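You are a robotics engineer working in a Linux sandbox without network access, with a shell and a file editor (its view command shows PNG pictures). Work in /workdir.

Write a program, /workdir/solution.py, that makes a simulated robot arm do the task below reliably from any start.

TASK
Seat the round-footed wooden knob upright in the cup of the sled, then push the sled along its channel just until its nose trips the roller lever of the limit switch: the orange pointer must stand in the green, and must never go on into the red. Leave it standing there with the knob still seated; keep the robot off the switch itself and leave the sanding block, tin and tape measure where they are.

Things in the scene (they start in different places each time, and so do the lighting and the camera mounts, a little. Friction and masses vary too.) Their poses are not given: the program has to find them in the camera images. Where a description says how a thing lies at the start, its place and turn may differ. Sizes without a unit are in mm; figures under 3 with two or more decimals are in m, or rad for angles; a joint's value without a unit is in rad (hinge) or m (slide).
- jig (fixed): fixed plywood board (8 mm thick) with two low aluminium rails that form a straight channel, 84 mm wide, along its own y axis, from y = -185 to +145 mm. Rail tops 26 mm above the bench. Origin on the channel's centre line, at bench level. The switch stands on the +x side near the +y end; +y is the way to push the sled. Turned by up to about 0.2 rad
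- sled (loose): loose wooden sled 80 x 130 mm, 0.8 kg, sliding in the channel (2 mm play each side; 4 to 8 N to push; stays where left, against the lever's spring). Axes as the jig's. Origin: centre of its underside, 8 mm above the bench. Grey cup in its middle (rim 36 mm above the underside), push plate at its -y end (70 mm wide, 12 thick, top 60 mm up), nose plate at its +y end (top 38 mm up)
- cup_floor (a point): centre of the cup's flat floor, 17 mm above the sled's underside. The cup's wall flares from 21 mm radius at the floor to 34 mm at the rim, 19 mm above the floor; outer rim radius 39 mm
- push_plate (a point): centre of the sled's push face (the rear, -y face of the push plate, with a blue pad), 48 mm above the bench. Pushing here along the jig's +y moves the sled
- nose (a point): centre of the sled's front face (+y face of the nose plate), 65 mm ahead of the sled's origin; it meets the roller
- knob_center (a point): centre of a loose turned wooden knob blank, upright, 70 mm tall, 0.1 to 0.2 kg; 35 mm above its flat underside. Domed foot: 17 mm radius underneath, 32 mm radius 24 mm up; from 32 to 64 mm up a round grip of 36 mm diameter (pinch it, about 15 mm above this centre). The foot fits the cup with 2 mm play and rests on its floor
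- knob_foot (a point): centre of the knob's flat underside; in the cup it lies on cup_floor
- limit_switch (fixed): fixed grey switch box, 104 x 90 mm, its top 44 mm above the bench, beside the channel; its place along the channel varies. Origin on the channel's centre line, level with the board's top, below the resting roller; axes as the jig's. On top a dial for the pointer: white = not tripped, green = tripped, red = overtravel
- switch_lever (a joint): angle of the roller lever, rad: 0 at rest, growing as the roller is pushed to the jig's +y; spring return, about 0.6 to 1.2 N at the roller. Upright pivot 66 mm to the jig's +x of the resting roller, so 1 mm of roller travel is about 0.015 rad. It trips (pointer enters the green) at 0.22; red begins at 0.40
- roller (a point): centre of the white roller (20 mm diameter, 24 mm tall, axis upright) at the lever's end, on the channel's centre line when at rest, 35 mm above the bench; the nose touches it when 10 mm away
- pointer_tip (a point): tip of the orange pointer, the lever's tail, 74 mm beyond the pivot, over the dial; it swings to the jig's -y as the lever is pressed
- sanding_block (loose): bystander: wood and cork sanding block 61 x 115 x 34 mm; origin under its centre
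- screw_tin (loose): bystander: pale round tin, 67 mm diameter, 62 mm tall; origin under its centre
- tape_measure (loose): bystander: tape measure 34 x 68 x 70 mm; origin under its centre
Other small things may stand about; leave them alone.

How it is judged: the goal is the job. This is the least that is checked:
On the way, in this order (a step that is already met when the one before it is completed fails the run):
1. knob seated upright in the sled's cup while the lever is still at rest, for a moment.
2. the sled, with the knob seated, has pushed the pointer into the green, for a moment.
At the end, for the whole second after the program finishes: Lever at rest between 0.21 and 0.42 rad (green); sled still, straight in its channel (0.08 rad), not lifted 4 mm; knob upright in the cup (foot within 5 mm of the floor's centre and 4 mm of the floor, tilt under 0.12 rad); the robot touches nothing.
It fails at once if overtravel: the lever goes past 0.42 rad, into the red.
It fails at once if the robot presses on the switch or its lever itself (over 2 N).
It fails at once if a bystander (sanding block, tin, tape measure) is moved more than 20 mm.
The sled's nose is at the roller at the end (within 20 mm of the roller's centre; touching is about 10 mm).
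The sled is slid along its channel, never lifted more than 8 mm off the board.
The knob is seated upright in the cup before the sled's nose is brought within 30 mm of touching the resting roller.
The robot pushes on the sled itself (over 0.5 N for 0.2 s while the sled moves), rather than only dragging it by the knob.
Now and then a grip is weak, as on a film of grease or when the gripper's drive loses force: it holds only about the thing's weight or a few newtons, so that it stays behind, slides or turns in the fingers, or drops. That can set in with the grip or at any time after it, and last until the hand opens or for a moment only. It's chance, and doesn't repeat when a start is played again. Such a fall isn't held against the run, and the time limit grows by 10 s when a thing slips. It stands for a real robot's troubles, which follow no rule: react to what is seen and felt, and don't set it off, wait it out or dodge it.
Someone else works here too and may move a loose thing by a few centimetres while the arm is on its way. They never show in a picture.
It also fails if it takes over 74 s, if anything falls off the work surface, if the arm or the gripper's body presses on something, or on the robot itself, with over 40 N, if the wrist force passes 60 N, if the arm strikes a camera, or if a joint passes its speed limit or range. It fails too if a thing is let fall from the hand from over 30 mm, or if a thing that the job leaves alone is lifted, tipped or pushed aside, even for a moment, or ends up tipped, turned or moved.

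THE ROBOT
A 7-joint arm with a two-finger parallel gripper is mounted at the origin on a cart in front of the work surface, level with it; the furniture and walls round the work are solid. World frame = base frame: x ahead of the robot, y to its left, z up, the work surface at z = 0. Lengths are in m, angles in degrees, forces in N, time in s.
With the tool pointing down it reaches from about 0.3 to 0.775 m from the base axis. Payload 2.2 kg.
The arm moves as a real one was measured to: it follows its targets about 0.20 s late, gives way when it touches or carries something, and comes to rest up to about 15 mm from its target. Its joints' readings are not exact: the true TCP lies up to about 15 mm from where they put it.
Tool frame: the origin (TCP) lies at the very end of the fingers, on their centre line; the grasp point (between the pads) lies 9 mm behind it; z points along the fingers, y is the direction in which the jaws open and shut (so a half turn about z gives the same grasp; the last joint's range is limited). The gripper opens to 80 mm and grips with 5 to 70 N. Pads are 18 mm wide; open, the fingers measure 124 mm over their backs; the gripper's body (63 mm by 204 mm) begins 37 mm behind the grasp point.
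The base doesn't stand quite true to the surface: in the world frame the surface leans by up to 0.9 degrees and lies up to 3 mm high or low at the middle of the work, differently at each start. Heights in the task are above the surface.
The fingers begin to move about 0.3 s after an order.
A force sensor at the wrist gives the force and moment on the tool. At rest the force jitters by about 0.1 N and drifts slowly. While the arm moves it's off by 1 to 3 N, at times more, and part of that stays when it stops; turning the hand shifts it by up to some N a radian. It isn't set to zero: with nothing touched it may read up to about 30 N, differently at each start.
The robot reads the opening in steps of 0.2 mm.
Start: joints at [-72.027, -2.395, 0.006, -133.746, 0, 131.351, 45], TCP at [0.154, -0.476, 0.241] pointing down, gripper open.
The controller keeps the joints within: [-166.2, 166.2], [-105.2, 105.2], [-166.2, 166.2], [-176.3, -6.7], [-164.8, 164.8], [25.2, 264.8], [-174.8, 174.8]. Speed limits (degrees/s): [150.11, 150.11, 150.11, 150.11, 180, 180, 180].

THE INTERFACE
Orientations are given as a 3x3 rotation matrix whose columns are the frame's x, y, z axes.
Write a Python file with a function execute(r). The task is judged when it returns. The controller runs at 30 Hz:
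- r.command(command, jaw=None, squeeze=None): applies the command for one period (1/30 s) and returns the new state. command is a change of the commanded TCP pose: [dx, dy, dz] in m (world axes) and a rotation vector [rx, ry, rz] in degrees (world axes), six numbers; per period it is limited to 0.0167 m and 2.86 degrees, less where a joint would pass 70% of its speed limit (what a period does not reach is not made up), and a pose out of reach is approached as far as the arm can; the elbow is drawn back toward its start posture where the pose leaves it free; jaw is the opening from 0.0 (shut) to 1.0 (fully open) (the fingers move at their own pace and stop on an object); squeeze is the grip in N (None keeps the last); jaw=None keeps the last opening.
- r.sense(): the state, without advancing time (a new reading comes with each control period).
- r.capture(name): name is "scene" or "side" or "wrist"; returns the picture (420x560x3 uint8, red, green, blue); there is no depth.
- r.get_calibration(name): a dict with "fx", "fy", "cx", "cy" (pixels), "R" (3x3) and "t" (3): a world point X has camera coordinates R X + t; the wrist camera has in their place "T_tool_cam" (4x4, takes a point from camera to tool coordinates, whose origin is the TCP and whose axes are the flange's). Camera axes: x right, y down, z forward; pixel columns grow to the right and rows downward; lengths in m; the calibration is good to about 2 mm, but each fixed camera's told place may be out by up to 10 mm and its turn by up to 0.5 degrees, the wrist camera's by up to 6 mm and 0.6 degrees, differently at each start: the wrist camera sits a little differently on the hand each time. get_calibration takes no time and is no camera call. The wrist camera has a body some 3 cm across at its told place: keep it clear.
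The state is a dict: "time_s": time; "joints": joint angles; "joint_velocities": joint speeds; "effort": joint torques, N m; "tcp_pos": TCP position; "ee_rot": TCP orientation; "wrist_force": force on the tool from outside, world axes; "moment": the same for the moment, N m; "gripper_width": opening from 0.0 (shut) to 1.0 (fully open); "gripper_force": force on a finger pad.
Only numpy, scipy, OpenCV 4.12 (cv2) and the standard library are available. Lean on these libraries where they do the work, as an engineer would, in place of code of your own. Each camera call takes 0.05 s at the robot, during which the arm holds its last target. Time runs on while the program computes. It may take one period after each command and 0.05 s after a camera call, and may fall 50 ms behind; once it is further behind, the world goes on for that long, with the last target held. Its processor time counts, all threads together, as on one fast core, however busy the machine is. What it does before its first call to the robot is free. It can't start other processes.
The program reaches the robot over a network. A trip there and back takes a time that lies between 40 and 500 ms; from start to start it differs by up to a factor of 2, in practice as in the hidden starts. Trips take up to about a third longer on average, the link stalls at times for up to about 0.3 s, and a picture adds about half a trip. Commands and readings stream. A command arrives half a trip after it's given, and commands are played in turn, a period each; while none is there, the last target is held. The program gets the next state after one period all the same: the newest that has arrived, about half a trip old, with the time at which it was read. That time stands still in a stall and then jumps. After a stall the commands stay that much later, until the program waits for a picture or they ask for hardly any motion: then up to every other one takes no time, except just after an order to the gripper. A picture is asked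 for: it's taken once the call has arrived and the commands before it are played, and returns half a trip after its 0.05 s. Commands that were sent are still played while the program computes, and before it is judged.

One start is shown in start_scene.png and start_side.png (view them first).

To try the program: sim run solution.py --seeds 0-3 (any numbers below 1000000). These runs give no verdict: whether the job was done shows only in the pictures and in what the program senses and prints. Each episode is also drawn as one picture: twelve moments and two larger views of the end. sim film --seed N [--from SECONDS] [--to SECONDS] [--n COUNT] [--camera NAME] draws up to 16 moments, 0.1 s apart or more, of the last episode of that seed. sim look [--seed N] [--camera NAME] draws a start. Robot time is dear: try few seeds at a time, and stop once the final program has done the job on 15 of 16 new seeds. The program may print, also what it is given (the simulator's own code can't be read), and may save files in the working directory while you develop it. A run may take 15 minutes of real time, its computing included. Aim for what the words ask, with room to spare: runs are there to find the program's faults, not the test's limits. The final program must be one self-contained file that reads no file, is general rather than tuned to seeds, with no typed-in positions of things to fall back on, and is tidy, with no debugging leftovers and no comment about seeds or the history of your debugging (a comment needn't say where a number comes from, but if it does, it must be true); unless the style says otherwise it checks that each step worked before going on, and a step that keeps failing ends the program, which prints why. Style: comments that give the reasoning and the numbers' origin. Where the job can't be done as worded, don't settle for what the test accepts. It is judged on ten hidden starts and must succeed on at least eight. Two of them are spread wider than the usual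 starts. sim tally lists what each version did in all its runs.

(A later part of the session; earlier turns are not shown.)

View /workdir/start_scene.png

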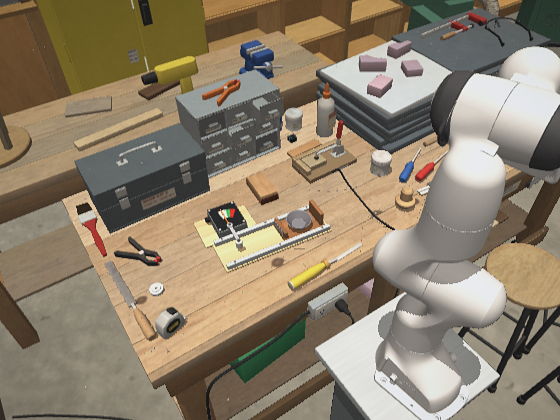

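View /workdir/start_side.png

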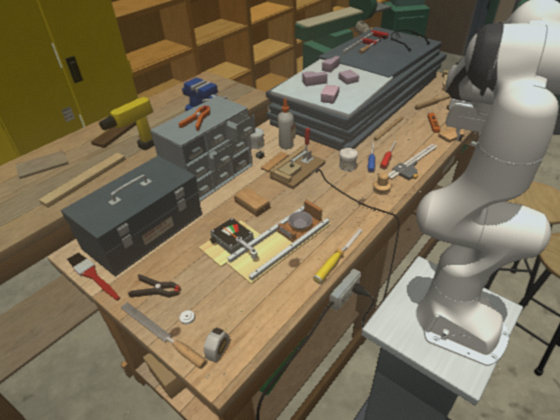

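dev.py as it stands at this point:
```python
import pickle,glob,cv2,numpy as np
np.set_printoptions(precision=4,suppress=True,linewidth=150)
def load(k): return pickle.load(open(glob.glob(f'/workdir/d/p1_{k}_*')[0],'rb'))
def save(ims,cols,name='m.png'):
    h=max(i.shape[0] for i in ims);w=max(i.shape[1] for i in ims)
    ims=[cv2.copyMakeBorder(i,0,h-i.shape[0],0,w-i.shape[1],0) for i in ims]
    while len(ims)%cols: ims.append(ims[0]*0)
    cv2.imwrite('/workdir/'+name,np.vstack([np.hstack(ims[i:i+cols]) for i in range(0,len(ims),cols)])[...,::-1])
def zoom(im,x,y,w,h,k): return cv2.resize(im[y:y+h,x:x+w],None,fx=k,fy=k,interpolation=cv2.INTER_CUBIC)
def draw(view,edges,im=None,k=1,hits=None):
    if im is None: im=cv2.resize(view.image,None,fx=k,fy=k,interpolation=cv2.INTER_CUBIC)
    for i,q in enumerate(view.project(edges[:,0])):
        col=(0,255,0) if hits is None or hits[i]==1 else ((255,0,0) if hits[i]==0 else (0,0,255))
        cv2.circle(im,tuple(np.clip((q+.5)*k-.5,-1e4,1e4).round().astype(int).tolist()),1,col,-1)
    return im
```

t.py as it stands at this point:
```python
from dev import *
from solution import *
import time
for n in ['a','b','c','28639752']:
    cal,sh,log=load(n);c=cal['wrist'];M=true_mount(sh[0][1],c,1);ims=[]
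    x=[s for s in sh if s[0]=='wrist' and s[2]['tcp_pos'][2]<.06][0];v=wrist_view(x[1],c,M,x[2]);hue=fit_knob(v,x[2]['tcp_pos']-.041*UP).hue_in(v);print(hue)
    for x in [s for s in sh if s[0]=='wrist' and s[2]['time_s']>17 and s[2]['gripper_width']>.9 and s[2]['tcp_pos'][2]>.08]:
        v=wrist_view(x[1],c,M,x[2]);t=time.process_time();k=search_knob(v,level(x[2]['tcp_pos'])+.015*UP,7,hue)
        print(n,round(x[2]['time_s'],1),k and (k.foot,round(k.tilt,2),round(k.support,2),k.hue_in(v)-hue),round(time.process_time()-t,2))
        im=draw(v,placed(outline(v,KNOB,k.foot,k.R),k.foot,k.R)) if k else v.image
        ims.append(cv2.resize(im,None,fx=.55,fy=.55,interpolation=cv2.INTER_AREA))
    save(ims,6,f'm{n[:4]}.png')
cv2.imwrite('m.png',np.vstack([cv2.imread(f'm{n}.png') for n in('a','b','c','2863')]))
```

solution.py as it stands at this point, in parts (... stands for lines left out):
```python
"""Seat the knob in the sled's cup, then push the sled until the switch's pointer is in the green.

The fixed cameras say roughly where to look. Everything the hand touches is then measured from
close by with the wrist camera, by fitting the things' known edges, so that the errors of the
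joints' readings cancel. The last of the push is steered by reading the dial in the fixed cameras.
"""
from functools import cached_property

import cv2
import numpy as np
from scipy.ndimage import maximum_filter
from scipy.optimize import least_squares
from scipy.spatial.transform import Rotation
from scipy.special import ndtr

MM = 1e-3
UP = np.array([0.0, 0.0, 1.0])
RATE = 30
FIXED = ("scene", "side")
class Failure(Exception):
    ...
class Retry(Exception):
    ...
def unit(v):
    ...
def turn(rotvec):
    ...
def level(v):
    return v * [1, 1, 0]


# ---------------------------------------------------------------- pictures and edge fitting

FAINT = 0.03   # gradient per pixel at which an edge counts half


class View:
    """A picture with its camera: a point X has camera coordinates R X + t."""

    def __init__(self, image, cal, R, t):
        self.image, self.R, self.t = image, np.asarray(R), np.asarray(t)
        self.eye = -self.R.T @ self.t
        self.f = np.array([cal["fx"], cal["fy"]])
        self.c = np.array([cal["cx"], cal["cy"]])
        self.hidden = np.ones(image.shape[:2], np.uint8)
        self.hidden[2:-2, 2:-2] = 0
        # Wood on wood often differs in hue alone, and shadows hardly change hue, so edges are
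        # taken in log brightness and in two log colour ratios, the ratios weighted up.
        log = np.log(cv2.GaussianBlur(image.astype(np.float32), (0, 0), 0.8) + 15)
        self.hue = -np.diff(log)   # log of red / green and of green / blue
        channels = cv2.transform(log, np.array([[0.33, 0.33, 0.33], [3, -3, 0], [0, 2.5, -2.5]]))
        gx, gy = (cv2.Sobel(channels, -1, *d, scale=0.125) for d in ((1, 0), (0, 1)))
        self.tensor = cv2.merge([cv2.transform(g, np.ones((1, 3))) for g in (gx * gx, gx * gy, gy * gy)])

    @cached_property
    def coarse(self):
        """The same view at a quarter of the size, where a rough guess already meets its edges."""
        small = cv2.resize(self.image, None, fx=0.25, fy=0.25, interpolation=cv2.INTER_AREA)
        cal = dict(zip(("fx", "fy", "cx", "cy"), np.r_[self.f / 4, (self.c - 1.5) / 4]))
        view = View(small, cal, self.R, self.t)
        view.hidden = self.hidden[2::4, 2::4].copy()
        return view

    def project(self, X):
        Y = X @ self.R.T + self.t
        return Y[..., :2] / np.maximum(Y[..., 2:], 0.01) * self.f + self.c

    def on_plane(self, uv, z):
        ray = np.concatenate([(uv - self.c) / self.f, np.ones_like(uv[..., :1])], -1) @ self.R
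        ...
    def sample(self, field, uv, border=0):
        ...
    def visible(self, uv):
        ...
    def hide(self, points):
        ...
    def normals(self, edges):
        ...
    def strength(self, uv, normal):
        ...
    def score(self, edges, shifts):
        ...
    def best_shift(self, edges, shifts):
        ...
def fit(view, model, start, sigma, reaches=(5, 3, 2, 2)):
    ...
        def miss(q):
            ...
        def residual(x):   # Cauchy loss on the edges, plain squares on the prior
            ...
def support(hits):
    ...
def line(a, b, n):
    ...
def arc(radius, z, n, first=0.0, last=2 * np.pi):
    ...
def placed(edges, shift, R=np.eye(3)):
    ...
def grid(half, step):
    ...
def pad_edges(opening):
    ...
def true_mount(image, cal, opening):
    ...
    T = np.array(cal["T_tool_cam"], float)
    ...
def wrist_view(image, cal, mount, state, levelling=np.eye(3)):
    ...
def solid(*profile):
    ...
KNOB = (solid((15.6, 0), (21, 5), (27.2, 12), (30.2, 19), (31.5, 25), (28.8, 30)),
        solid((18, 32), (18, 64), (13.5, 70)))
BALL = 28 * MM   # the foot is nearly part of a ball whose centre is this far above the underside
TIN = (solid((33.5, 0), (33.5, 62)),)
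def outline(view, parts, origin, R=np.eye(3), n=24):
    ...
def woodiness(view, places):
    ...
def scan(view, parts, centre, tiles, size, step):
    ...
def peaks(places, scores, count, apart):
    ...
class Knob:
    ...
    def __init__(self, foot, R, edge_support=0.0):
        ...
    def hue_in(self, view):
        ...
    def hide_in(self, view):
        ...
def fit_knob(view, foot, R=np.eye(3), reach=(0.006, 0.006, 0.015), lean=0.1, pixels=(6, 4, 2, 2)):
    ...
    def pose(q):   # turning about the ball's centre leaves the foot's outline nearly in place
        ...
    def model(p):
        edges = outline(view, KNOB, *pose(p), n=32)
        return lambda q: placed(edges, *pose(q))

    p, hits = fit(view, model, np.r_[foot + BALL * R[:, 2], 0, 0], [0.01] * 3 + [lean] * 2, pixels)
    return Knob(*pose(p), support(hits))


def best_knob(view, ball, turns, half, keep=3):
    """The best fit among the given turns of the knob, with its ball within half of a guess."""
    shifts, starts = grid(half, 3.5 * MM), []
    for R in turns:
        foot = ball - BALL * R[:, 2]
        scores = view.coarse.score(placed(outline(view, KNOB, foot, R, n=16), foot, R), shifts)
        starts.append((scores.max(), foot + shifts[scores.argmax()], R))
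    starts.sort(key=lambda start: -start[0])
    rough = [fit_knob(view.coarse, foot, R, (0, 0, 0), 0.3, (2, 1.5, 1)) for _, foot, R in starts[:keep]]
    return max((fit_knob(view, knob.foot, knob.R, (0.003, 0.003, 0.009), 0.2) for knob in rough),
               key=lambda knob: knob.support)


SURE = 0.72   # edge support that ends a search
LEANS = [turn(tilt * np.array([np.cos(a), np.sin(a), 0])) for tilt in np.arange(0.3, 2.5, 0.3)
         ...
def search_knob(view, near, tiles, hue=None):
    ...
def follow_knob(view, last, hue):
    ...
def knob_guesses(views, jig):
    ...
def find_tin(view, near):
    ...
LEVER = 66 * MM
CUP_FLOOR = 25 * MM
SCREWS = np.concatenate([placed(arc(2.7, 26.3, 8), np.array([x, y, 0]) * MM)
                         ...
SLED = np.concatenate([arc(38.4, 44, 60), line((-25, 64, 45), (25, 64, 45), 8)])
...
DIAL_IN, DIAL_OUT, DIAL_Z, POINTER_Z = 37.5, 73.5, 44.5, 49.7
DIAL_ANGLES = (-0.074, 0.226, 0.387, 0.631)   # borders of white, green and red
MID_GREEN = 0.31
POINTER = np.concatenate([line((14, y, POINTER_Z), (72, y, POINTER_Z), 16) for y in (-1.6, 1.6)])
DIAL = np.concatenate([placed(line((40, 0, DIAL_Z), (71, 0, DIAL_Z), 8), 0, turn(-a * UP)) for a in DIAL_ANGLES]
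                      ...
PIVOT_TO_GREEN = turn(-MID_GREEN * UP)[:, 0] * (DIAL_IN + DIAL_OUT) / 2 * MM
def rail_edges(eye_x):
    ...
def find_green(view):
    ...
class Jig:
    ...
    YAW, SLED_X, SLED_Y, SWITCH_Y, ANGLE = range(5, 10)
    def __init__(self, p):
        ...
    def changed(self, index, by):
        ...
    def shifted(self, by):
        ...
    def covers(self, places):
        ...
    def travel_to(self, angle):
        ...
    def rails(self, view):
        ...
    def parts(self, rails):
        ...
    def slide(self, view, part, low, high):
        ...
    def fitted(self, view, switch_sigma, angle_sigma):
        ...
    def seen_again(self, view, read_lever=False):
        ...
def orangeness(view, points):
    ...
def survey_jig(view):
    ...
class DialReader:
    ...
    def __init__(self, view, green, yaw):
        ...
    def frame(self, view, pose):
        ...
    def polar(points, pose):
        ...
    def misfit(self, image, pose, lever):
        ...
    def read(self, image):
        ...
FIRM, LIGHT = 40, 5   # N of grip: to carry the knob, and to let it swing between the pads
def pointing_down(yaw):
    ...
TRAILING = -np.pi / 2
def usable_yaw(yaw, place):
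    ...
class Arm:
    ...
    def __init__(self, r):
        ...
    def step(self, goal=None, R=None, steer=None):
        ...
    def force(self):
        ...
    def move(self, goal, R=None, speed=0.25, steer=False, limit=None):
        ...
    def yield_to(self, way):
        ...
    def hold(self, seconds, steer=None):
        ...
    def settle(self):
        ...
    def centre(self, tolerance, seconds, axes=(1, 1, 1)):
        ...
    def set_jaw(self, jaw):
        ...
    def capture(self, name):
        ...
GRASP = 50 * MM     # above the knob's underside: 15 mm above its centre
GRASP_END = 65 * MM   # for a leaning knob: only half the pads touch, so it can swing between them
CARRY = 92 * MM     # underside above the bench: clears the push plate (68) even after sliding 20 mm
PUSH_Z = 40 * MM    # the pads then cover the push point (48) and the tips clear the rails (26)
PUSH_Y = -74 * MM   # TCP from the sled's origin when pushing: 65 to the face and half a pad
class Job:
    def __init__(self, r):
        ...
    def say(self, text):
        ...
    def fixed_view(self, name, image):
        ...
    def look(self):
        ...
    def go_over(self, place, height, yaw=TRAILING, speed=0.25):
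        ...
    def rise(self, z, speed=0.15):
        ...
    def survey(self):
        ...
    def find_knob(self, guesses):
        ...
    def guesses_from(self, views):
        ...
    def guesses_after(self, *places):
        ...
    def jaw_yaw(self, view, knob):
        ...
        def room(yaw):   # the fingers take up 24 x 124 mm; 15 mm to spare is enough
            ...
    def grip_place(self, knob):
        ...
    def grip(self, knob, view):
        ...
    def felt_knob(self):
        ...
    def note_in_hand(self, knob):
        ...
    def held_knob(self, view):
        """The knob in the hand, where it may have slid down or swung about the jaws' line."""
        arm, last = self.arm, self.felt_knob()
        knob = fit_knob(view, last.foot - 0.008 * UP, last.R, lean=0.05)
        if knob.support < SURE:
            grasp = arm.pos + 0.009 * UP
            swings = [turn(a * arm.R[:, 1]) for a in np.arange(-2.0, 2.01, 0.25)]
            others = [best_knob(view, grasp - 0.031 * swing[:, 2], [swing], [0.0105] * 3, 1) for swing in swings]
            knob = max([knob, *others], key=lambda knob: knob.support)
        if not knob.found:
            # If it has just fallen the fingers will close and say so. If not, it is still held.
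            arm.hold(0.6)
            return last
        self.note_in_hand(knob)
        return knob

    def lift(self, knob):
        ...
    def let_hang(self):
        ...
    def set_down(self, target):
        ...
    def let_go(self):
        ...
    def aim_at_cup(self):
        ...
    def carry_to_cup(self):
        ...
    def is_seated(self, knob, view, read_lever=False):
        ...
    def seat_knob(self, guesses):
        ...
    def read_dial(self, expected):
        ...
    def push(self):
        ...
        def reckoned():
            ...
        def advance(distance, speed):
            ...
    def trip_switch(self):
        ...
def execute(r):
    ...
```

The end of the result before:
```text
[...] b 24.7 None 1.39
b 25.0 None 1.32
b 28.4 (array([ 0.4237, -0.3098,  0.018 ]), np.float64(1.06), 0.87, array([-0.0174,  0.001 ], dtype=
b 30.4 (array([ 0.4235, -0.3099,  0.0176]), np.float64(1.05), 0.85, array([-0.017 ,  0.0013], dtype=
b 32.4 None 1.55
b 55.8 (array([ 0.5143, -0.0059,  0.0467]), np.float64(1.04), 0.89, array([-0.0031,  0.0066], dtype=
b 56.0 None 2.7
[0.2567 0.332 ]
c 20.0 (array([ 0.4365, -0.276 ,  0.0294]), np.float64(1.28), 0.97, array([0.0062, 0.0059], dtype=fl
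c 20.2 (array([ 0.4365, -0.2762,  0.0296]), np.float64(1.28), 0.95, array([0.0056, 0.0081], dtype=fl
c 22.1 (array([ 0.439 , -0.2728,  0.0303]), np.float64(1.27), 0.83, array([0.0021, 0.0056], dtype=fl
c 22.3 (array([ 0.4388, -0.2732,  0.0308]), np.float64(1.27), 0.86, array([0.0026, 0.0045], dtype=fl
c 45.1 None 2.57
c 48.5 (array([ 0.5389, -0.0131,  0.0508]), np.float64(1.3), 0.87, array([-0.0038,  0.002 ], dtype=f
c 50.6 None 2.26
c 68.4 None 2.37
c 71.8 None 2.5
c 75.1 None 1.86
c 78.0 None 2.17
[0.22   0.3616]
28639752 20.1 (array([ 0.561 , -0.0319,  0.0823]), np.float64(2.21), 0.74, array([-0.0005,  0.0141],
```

```bash
cd /workdir; cat > t2.py <<'E'
from dev import *
from solution import *
ims=[]
for n,ts in [('b',(24.7,56.0)),('c',(45.1,68.4))]:
    cal,sh,log=load(n);c=cal['wrist'];M=true_mount(sh[0][1],c,1)
    x=[s for s in sh if s[0]=='wrist' and s[2]['tcp_pos'][2]<.06][0];v=wrist_view(x[1],c,M,x[2]);hue=fit_knob(v,x[2]['tcp_pos']-.041*UP).hue_in(v)
    for x in [s for s in sh if round(s[2]['time_s'],1) in ts]:
        view=v=wrist_view(x[1],c,M,x[2]);places,_=scan(v,KNOB,level(x[2]['tcp_pos'])+.015*UP,7,.05,.002)
        uv = view.project(places + 0.035 * UP)
        alike = np.exp(-np.sum((view.sample(view.hue, uv) - hue) ** 2, -1) / 0.1 ** 2) * view.visible(uv)
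        im=v.image.copy()
        for place in peaks(places, cv2.GaussianBlur(alike, (0, 0), 8), 4, 25)[:2]:
            k=best_knob(view, place + 0.035 * UP, LEANS, (0.021, 0.021, 0.007));print(n,place,k.ball,k.tilt,k.support)
            draw(v,placed(outline(v,KNOB,k.foot,k.R),k.foot,k.R),im);cv2.circle(im,tuple(v.project(place+.035*UP).astype(int).tolist()),4,(255,0,0),-1)
        ims+=[im,cv2.cvtColor((255*np.exp(-np.sum((v.hue-hue)**2,-1)/.01)).astype('u1'),cv2.COLOR_GRAY2RGB)]
save(ims,4)
E
python3 t2.py
```

View /workdir/m.png

```text
b [ 0.4243 -0.2918  0.015 ] [ 0.4268 -0.2829  0.0381] 0.8097979036411191 0.4166666666666667
b [ 0.5963 -0.2678  0.015 ] [ 0.6204 -0.2597  0.0486] 2.1352901654217313 0.5238095238095238
b [0.5119 0.0244 0.015 ] [0.5137 0.0179 0.0618] 0.38539801531625406 0.6296296296296297
b [0.3999 0.1104 0.015 ] [0.4049 0.0894 0.0573] 1.7614402392177806 0.2318840579710145
c [0.5388 0.0226 0.015 ] [0.5429 0.0037 0.0734] 2.295440216624671 0.4927536231884058
c [0.4208 0.0086 0.015 ] [0.4181 0.0067 0.0658] 1.1075558502643297 0.5172413793103449
c [0.5407 0.004  0.015 ] [ 0.5418 -0.0131  0.071 ] 2.267213893230215 0.6056338028169014
c [ 0.6747 -0.05    0.015 ] [ 0.6712 -0.0665  0.0398] 2.219019476935233 0.45
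```

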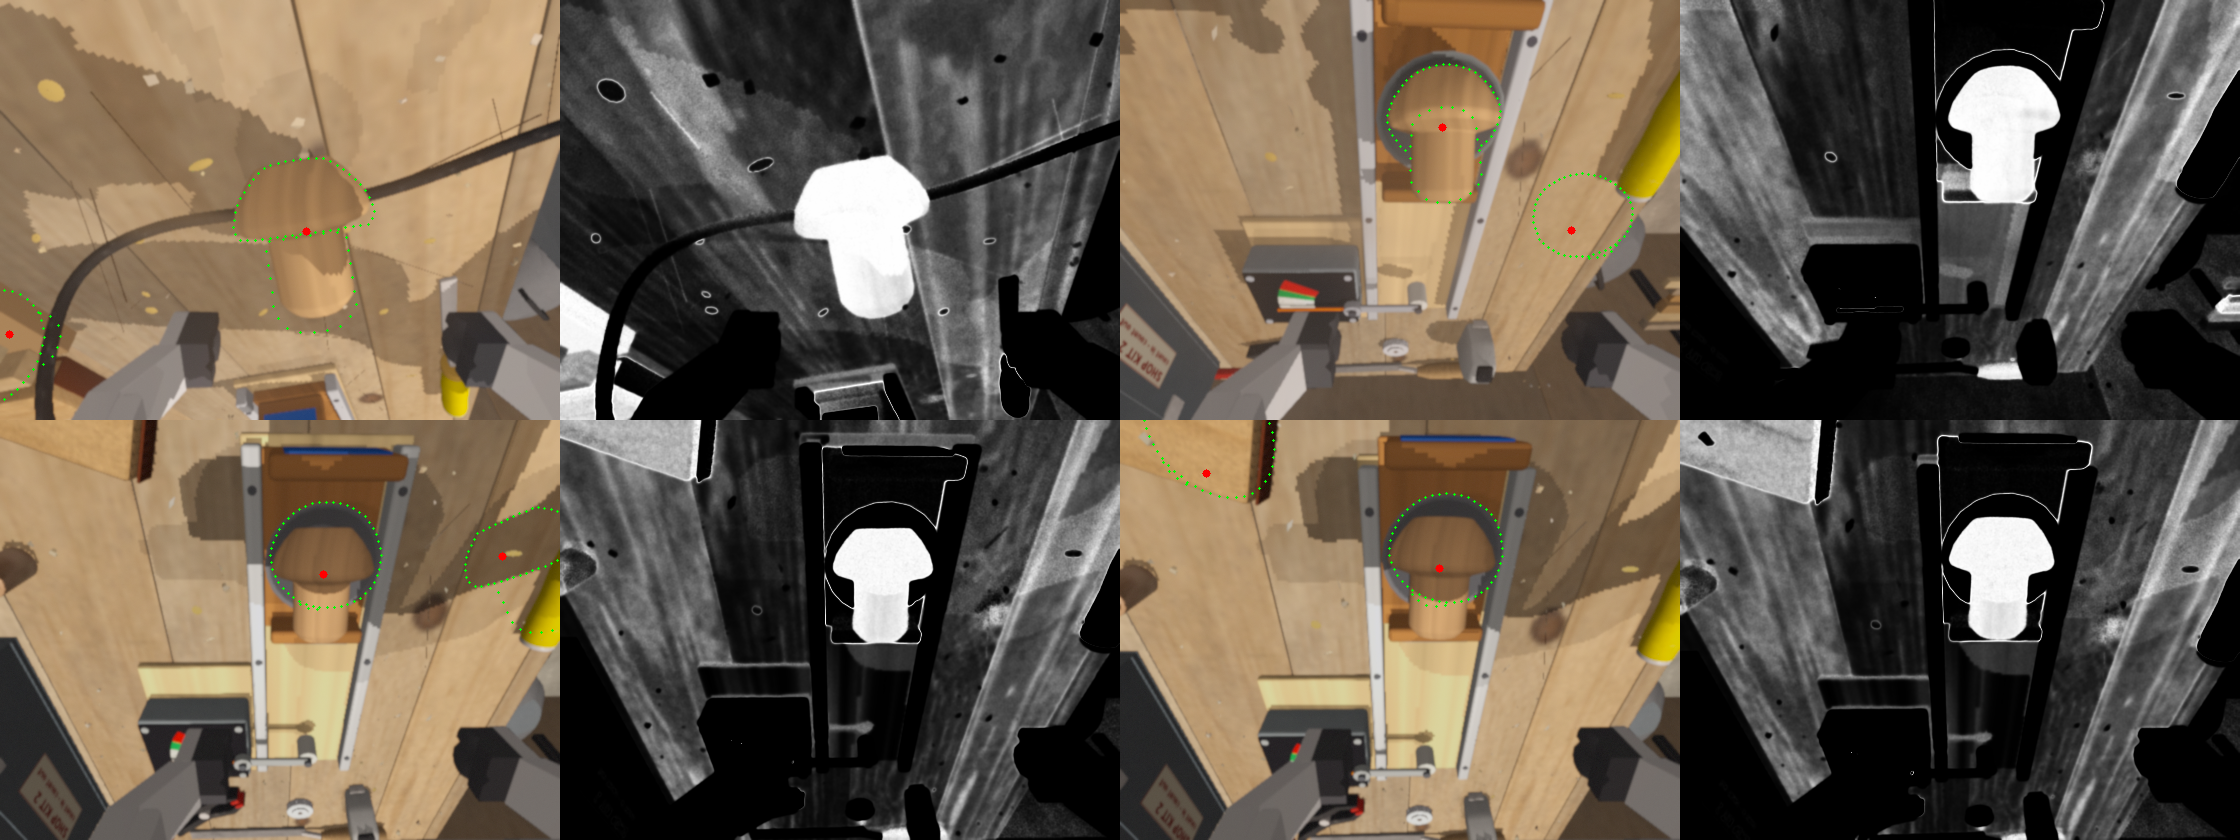

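```bash
cd /workdir; python3 - <<'E'
s=open('solution.py').read()
def rep(a,b):
    global s
    assert s.count(a)==1,(s.count(a),a)
    s=s.replace(a,b)
def between(a,b,new):
    global s
    i=s.index(a);j=s.index(b,i);s=s[:i]+new+s[j:]
rep("from functools import cached_property\n\n","")
between("    @cached_property","    def project",'''    def showing(self, hue):
        """A view of how near each pixel is to a hue, which sets one wood off from another. It is
        a quarter of the size, so that a rough guess already meets its edges."""
        alike = np.exp(-np.sum((self.hue - hue) ** 2, -1) / 0.1 ** 2)
        alike = cv2.morphologyEx(alike, cv2.MORPH_OPEN, np.ones((5, 5)))
        small = cv2.resize(150 + 100 * alike, None, fx=0.25, fy=0.25, interpolation=cv2.INTER_AREA)
        cal = dict(zip(("fx", "fy", "cx", "cy"), np.r_[self.f / 4, (self.c - 1.5) / 4]))
        view = View(cv2.merge([small] * 3), cal, self.R, self.t)
        view.hidden = self.hidden[2::4, 2::4].copy()
        return view

''')
rep("def best_knob(view, ball, turns, half, keep=3):","def best_knob(view, rough, ball, turns, half, keep=3):")
rep('''with its ball within half of a guess."""''','''with its ball within half of a guess.
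    rough is the view showing its hue."""''')
rep("view.coarse.score","rough.score")
rep("    rough = [fit_knob(view.coarse,","    fits = [fit_knob(rough,")
rep("for knob in rough),","for knob in fits),")
between("        uv = view.project(places + 0.035","        for place in peaks(places, cv2",'''        rough, uv = view.showing(hue), view.project(places + 0.035 * UP)
        alike = rough.sample(rough.image[..., 0], rough.project(places + 0.035 * UP)) * view.visible(uv)
''')
rep("        rough, uv = view.showing(hue), view.project(places + 0.035 * UP)\n        alike = rough.sample(rough.image[..., 0], rough.project(places + 0.035 * UP)) * view.visible(uv)\n",
"        rough = view.showing(hue)\n        uv = rough.project(places + 0.035 * UP)\n        alike = (rough.sample(rough.image[..., 0], uv) - 150) * rough.visible(uv)\n")
rep("best_knob(view, place +","best_knob(view, rough, place +")
rep("""            others = [best_knob(view, grasp - 0.031 * swing[:, 2], [swing], [0.0105] * 3, 1) for swing in swings]
""","""            rough = view.showing(self.hue)
            others = [best_knob(view, rough, grasp - 0.031 * swing[:, 2], [swing], [0.0105] * 3) for swing in swings]
""")
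rep("turns, half, keep=3)","turns, half)");rep("starts[:keep]","starts[:3]")
rep("np.arange(-2.0, 2.01, 0.25)","np.arange(-1.8, 1.81, 0.3)")
rep("cv2.GaussianBlur(alike, (0, 0), 8), 4, 25)","cv2.GaussianBlur(alike, (0, 0), 8), 3, 25)")
open('solution.py','w').write(s)
E
python3 t.py | grep -v '^a.*None' | cut -c1-80
```

```text
[0.2288 0.4021]
a 18.6 (array([ 0.6428, -0.3014,  0.0334]), np.float64(1.84), 0.86, array([-0.03
a 24.1 (array([ 0.6359, -0.2992,  0.045 ]), np.float64(1.91), 0.82, array([-0.02
a 27.3 (array([ 0.6347, -0.3021,  0.0466]), np.float64(1.95), 0.86, array([-0.02
a 29.6 (array([ 0.634 , -0.3021,  0.0461]), np.float64(1.99), 0.86, array([-0.02
[0.2464 0.3392]
b 21.7 (array([ 0.4238, -0.3093,  0.0177]), np.float64(1.05), 0.89, array([-0.01
b 22.0 (array([ 0.4237, -0.3095,  0.0178]), np.float64(1.05), 0.89, array([-0.01
b 24.7 None 1.32
b 25.0 None 1.51
b 28.4 (array([ 0.4237, -0.3098,  0.018 ]), np.float64(1.06), 0.87, array([-0.01
b 30.4 (array([ 0.4235, -0.3099,  0.0176]), np.float64(1.05), 0.85, array([-0.01
b 32.4 (array([ 0.4251, -0.3066,  0.0179]), np.float64(1.04), 0.82, array([-0.00
b 55.8 (array([ 0.5143, -0.0059,  0.0467]), np.float64(1.04), 0.89, array([-0.00
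b 56.0 (array([ 0.5144, -0.0061,  0.0472]), np.float64(1.03), 0.89, array([-0.00
[0.2567 0.332 ]
c 20.0 (array([ 0.4365, -0.276 ,  0.0294]), np.float64(1.28), 0.97, array([0.006
c 20.2 (array([ 0.4365, -0.2762,  0.0296]), np.float64(1.28), 0.95, array([0.005
c 22.1 (array([ 0.4389, -0.2728,  0.0303]), np.float64(1.27), 0.83, array([0.002
c 22.3 (array([ 0.4388, -0.2732,  0.0308]), np.float64(1.27), 0.86, array([0.002
c 45.1 (array([ 0.5427, -0.0107,  0.0558]), np.float64(1.28), 0.86, array([0.012
c 48.5 (array([ 0.539 , -0.0132,  0.0509]), np.float64(1.3), 0.89, array([-0.003
c 50.6 (array([ 0.5428, -0.0096,  0.0561]), np.float64(1.28), 0.84, array([0.008
c 68.4 (array([ 0.5422, -0.0295,  0.0565]), np.float64(1.29), 0.74, array([0.012
c 71.8 (array([ 0.5387, -0.0313,  0.0522]), np.float64(1.28), 0.86, array([-0.00
c 75.1 None 1.63
c 78.0 None 1.73
[0.22   0.3616]
28639752 20.1 (array([ 0.56  , -0.0316,  0.0821]), np.float64(2.21), 0.75, array
```

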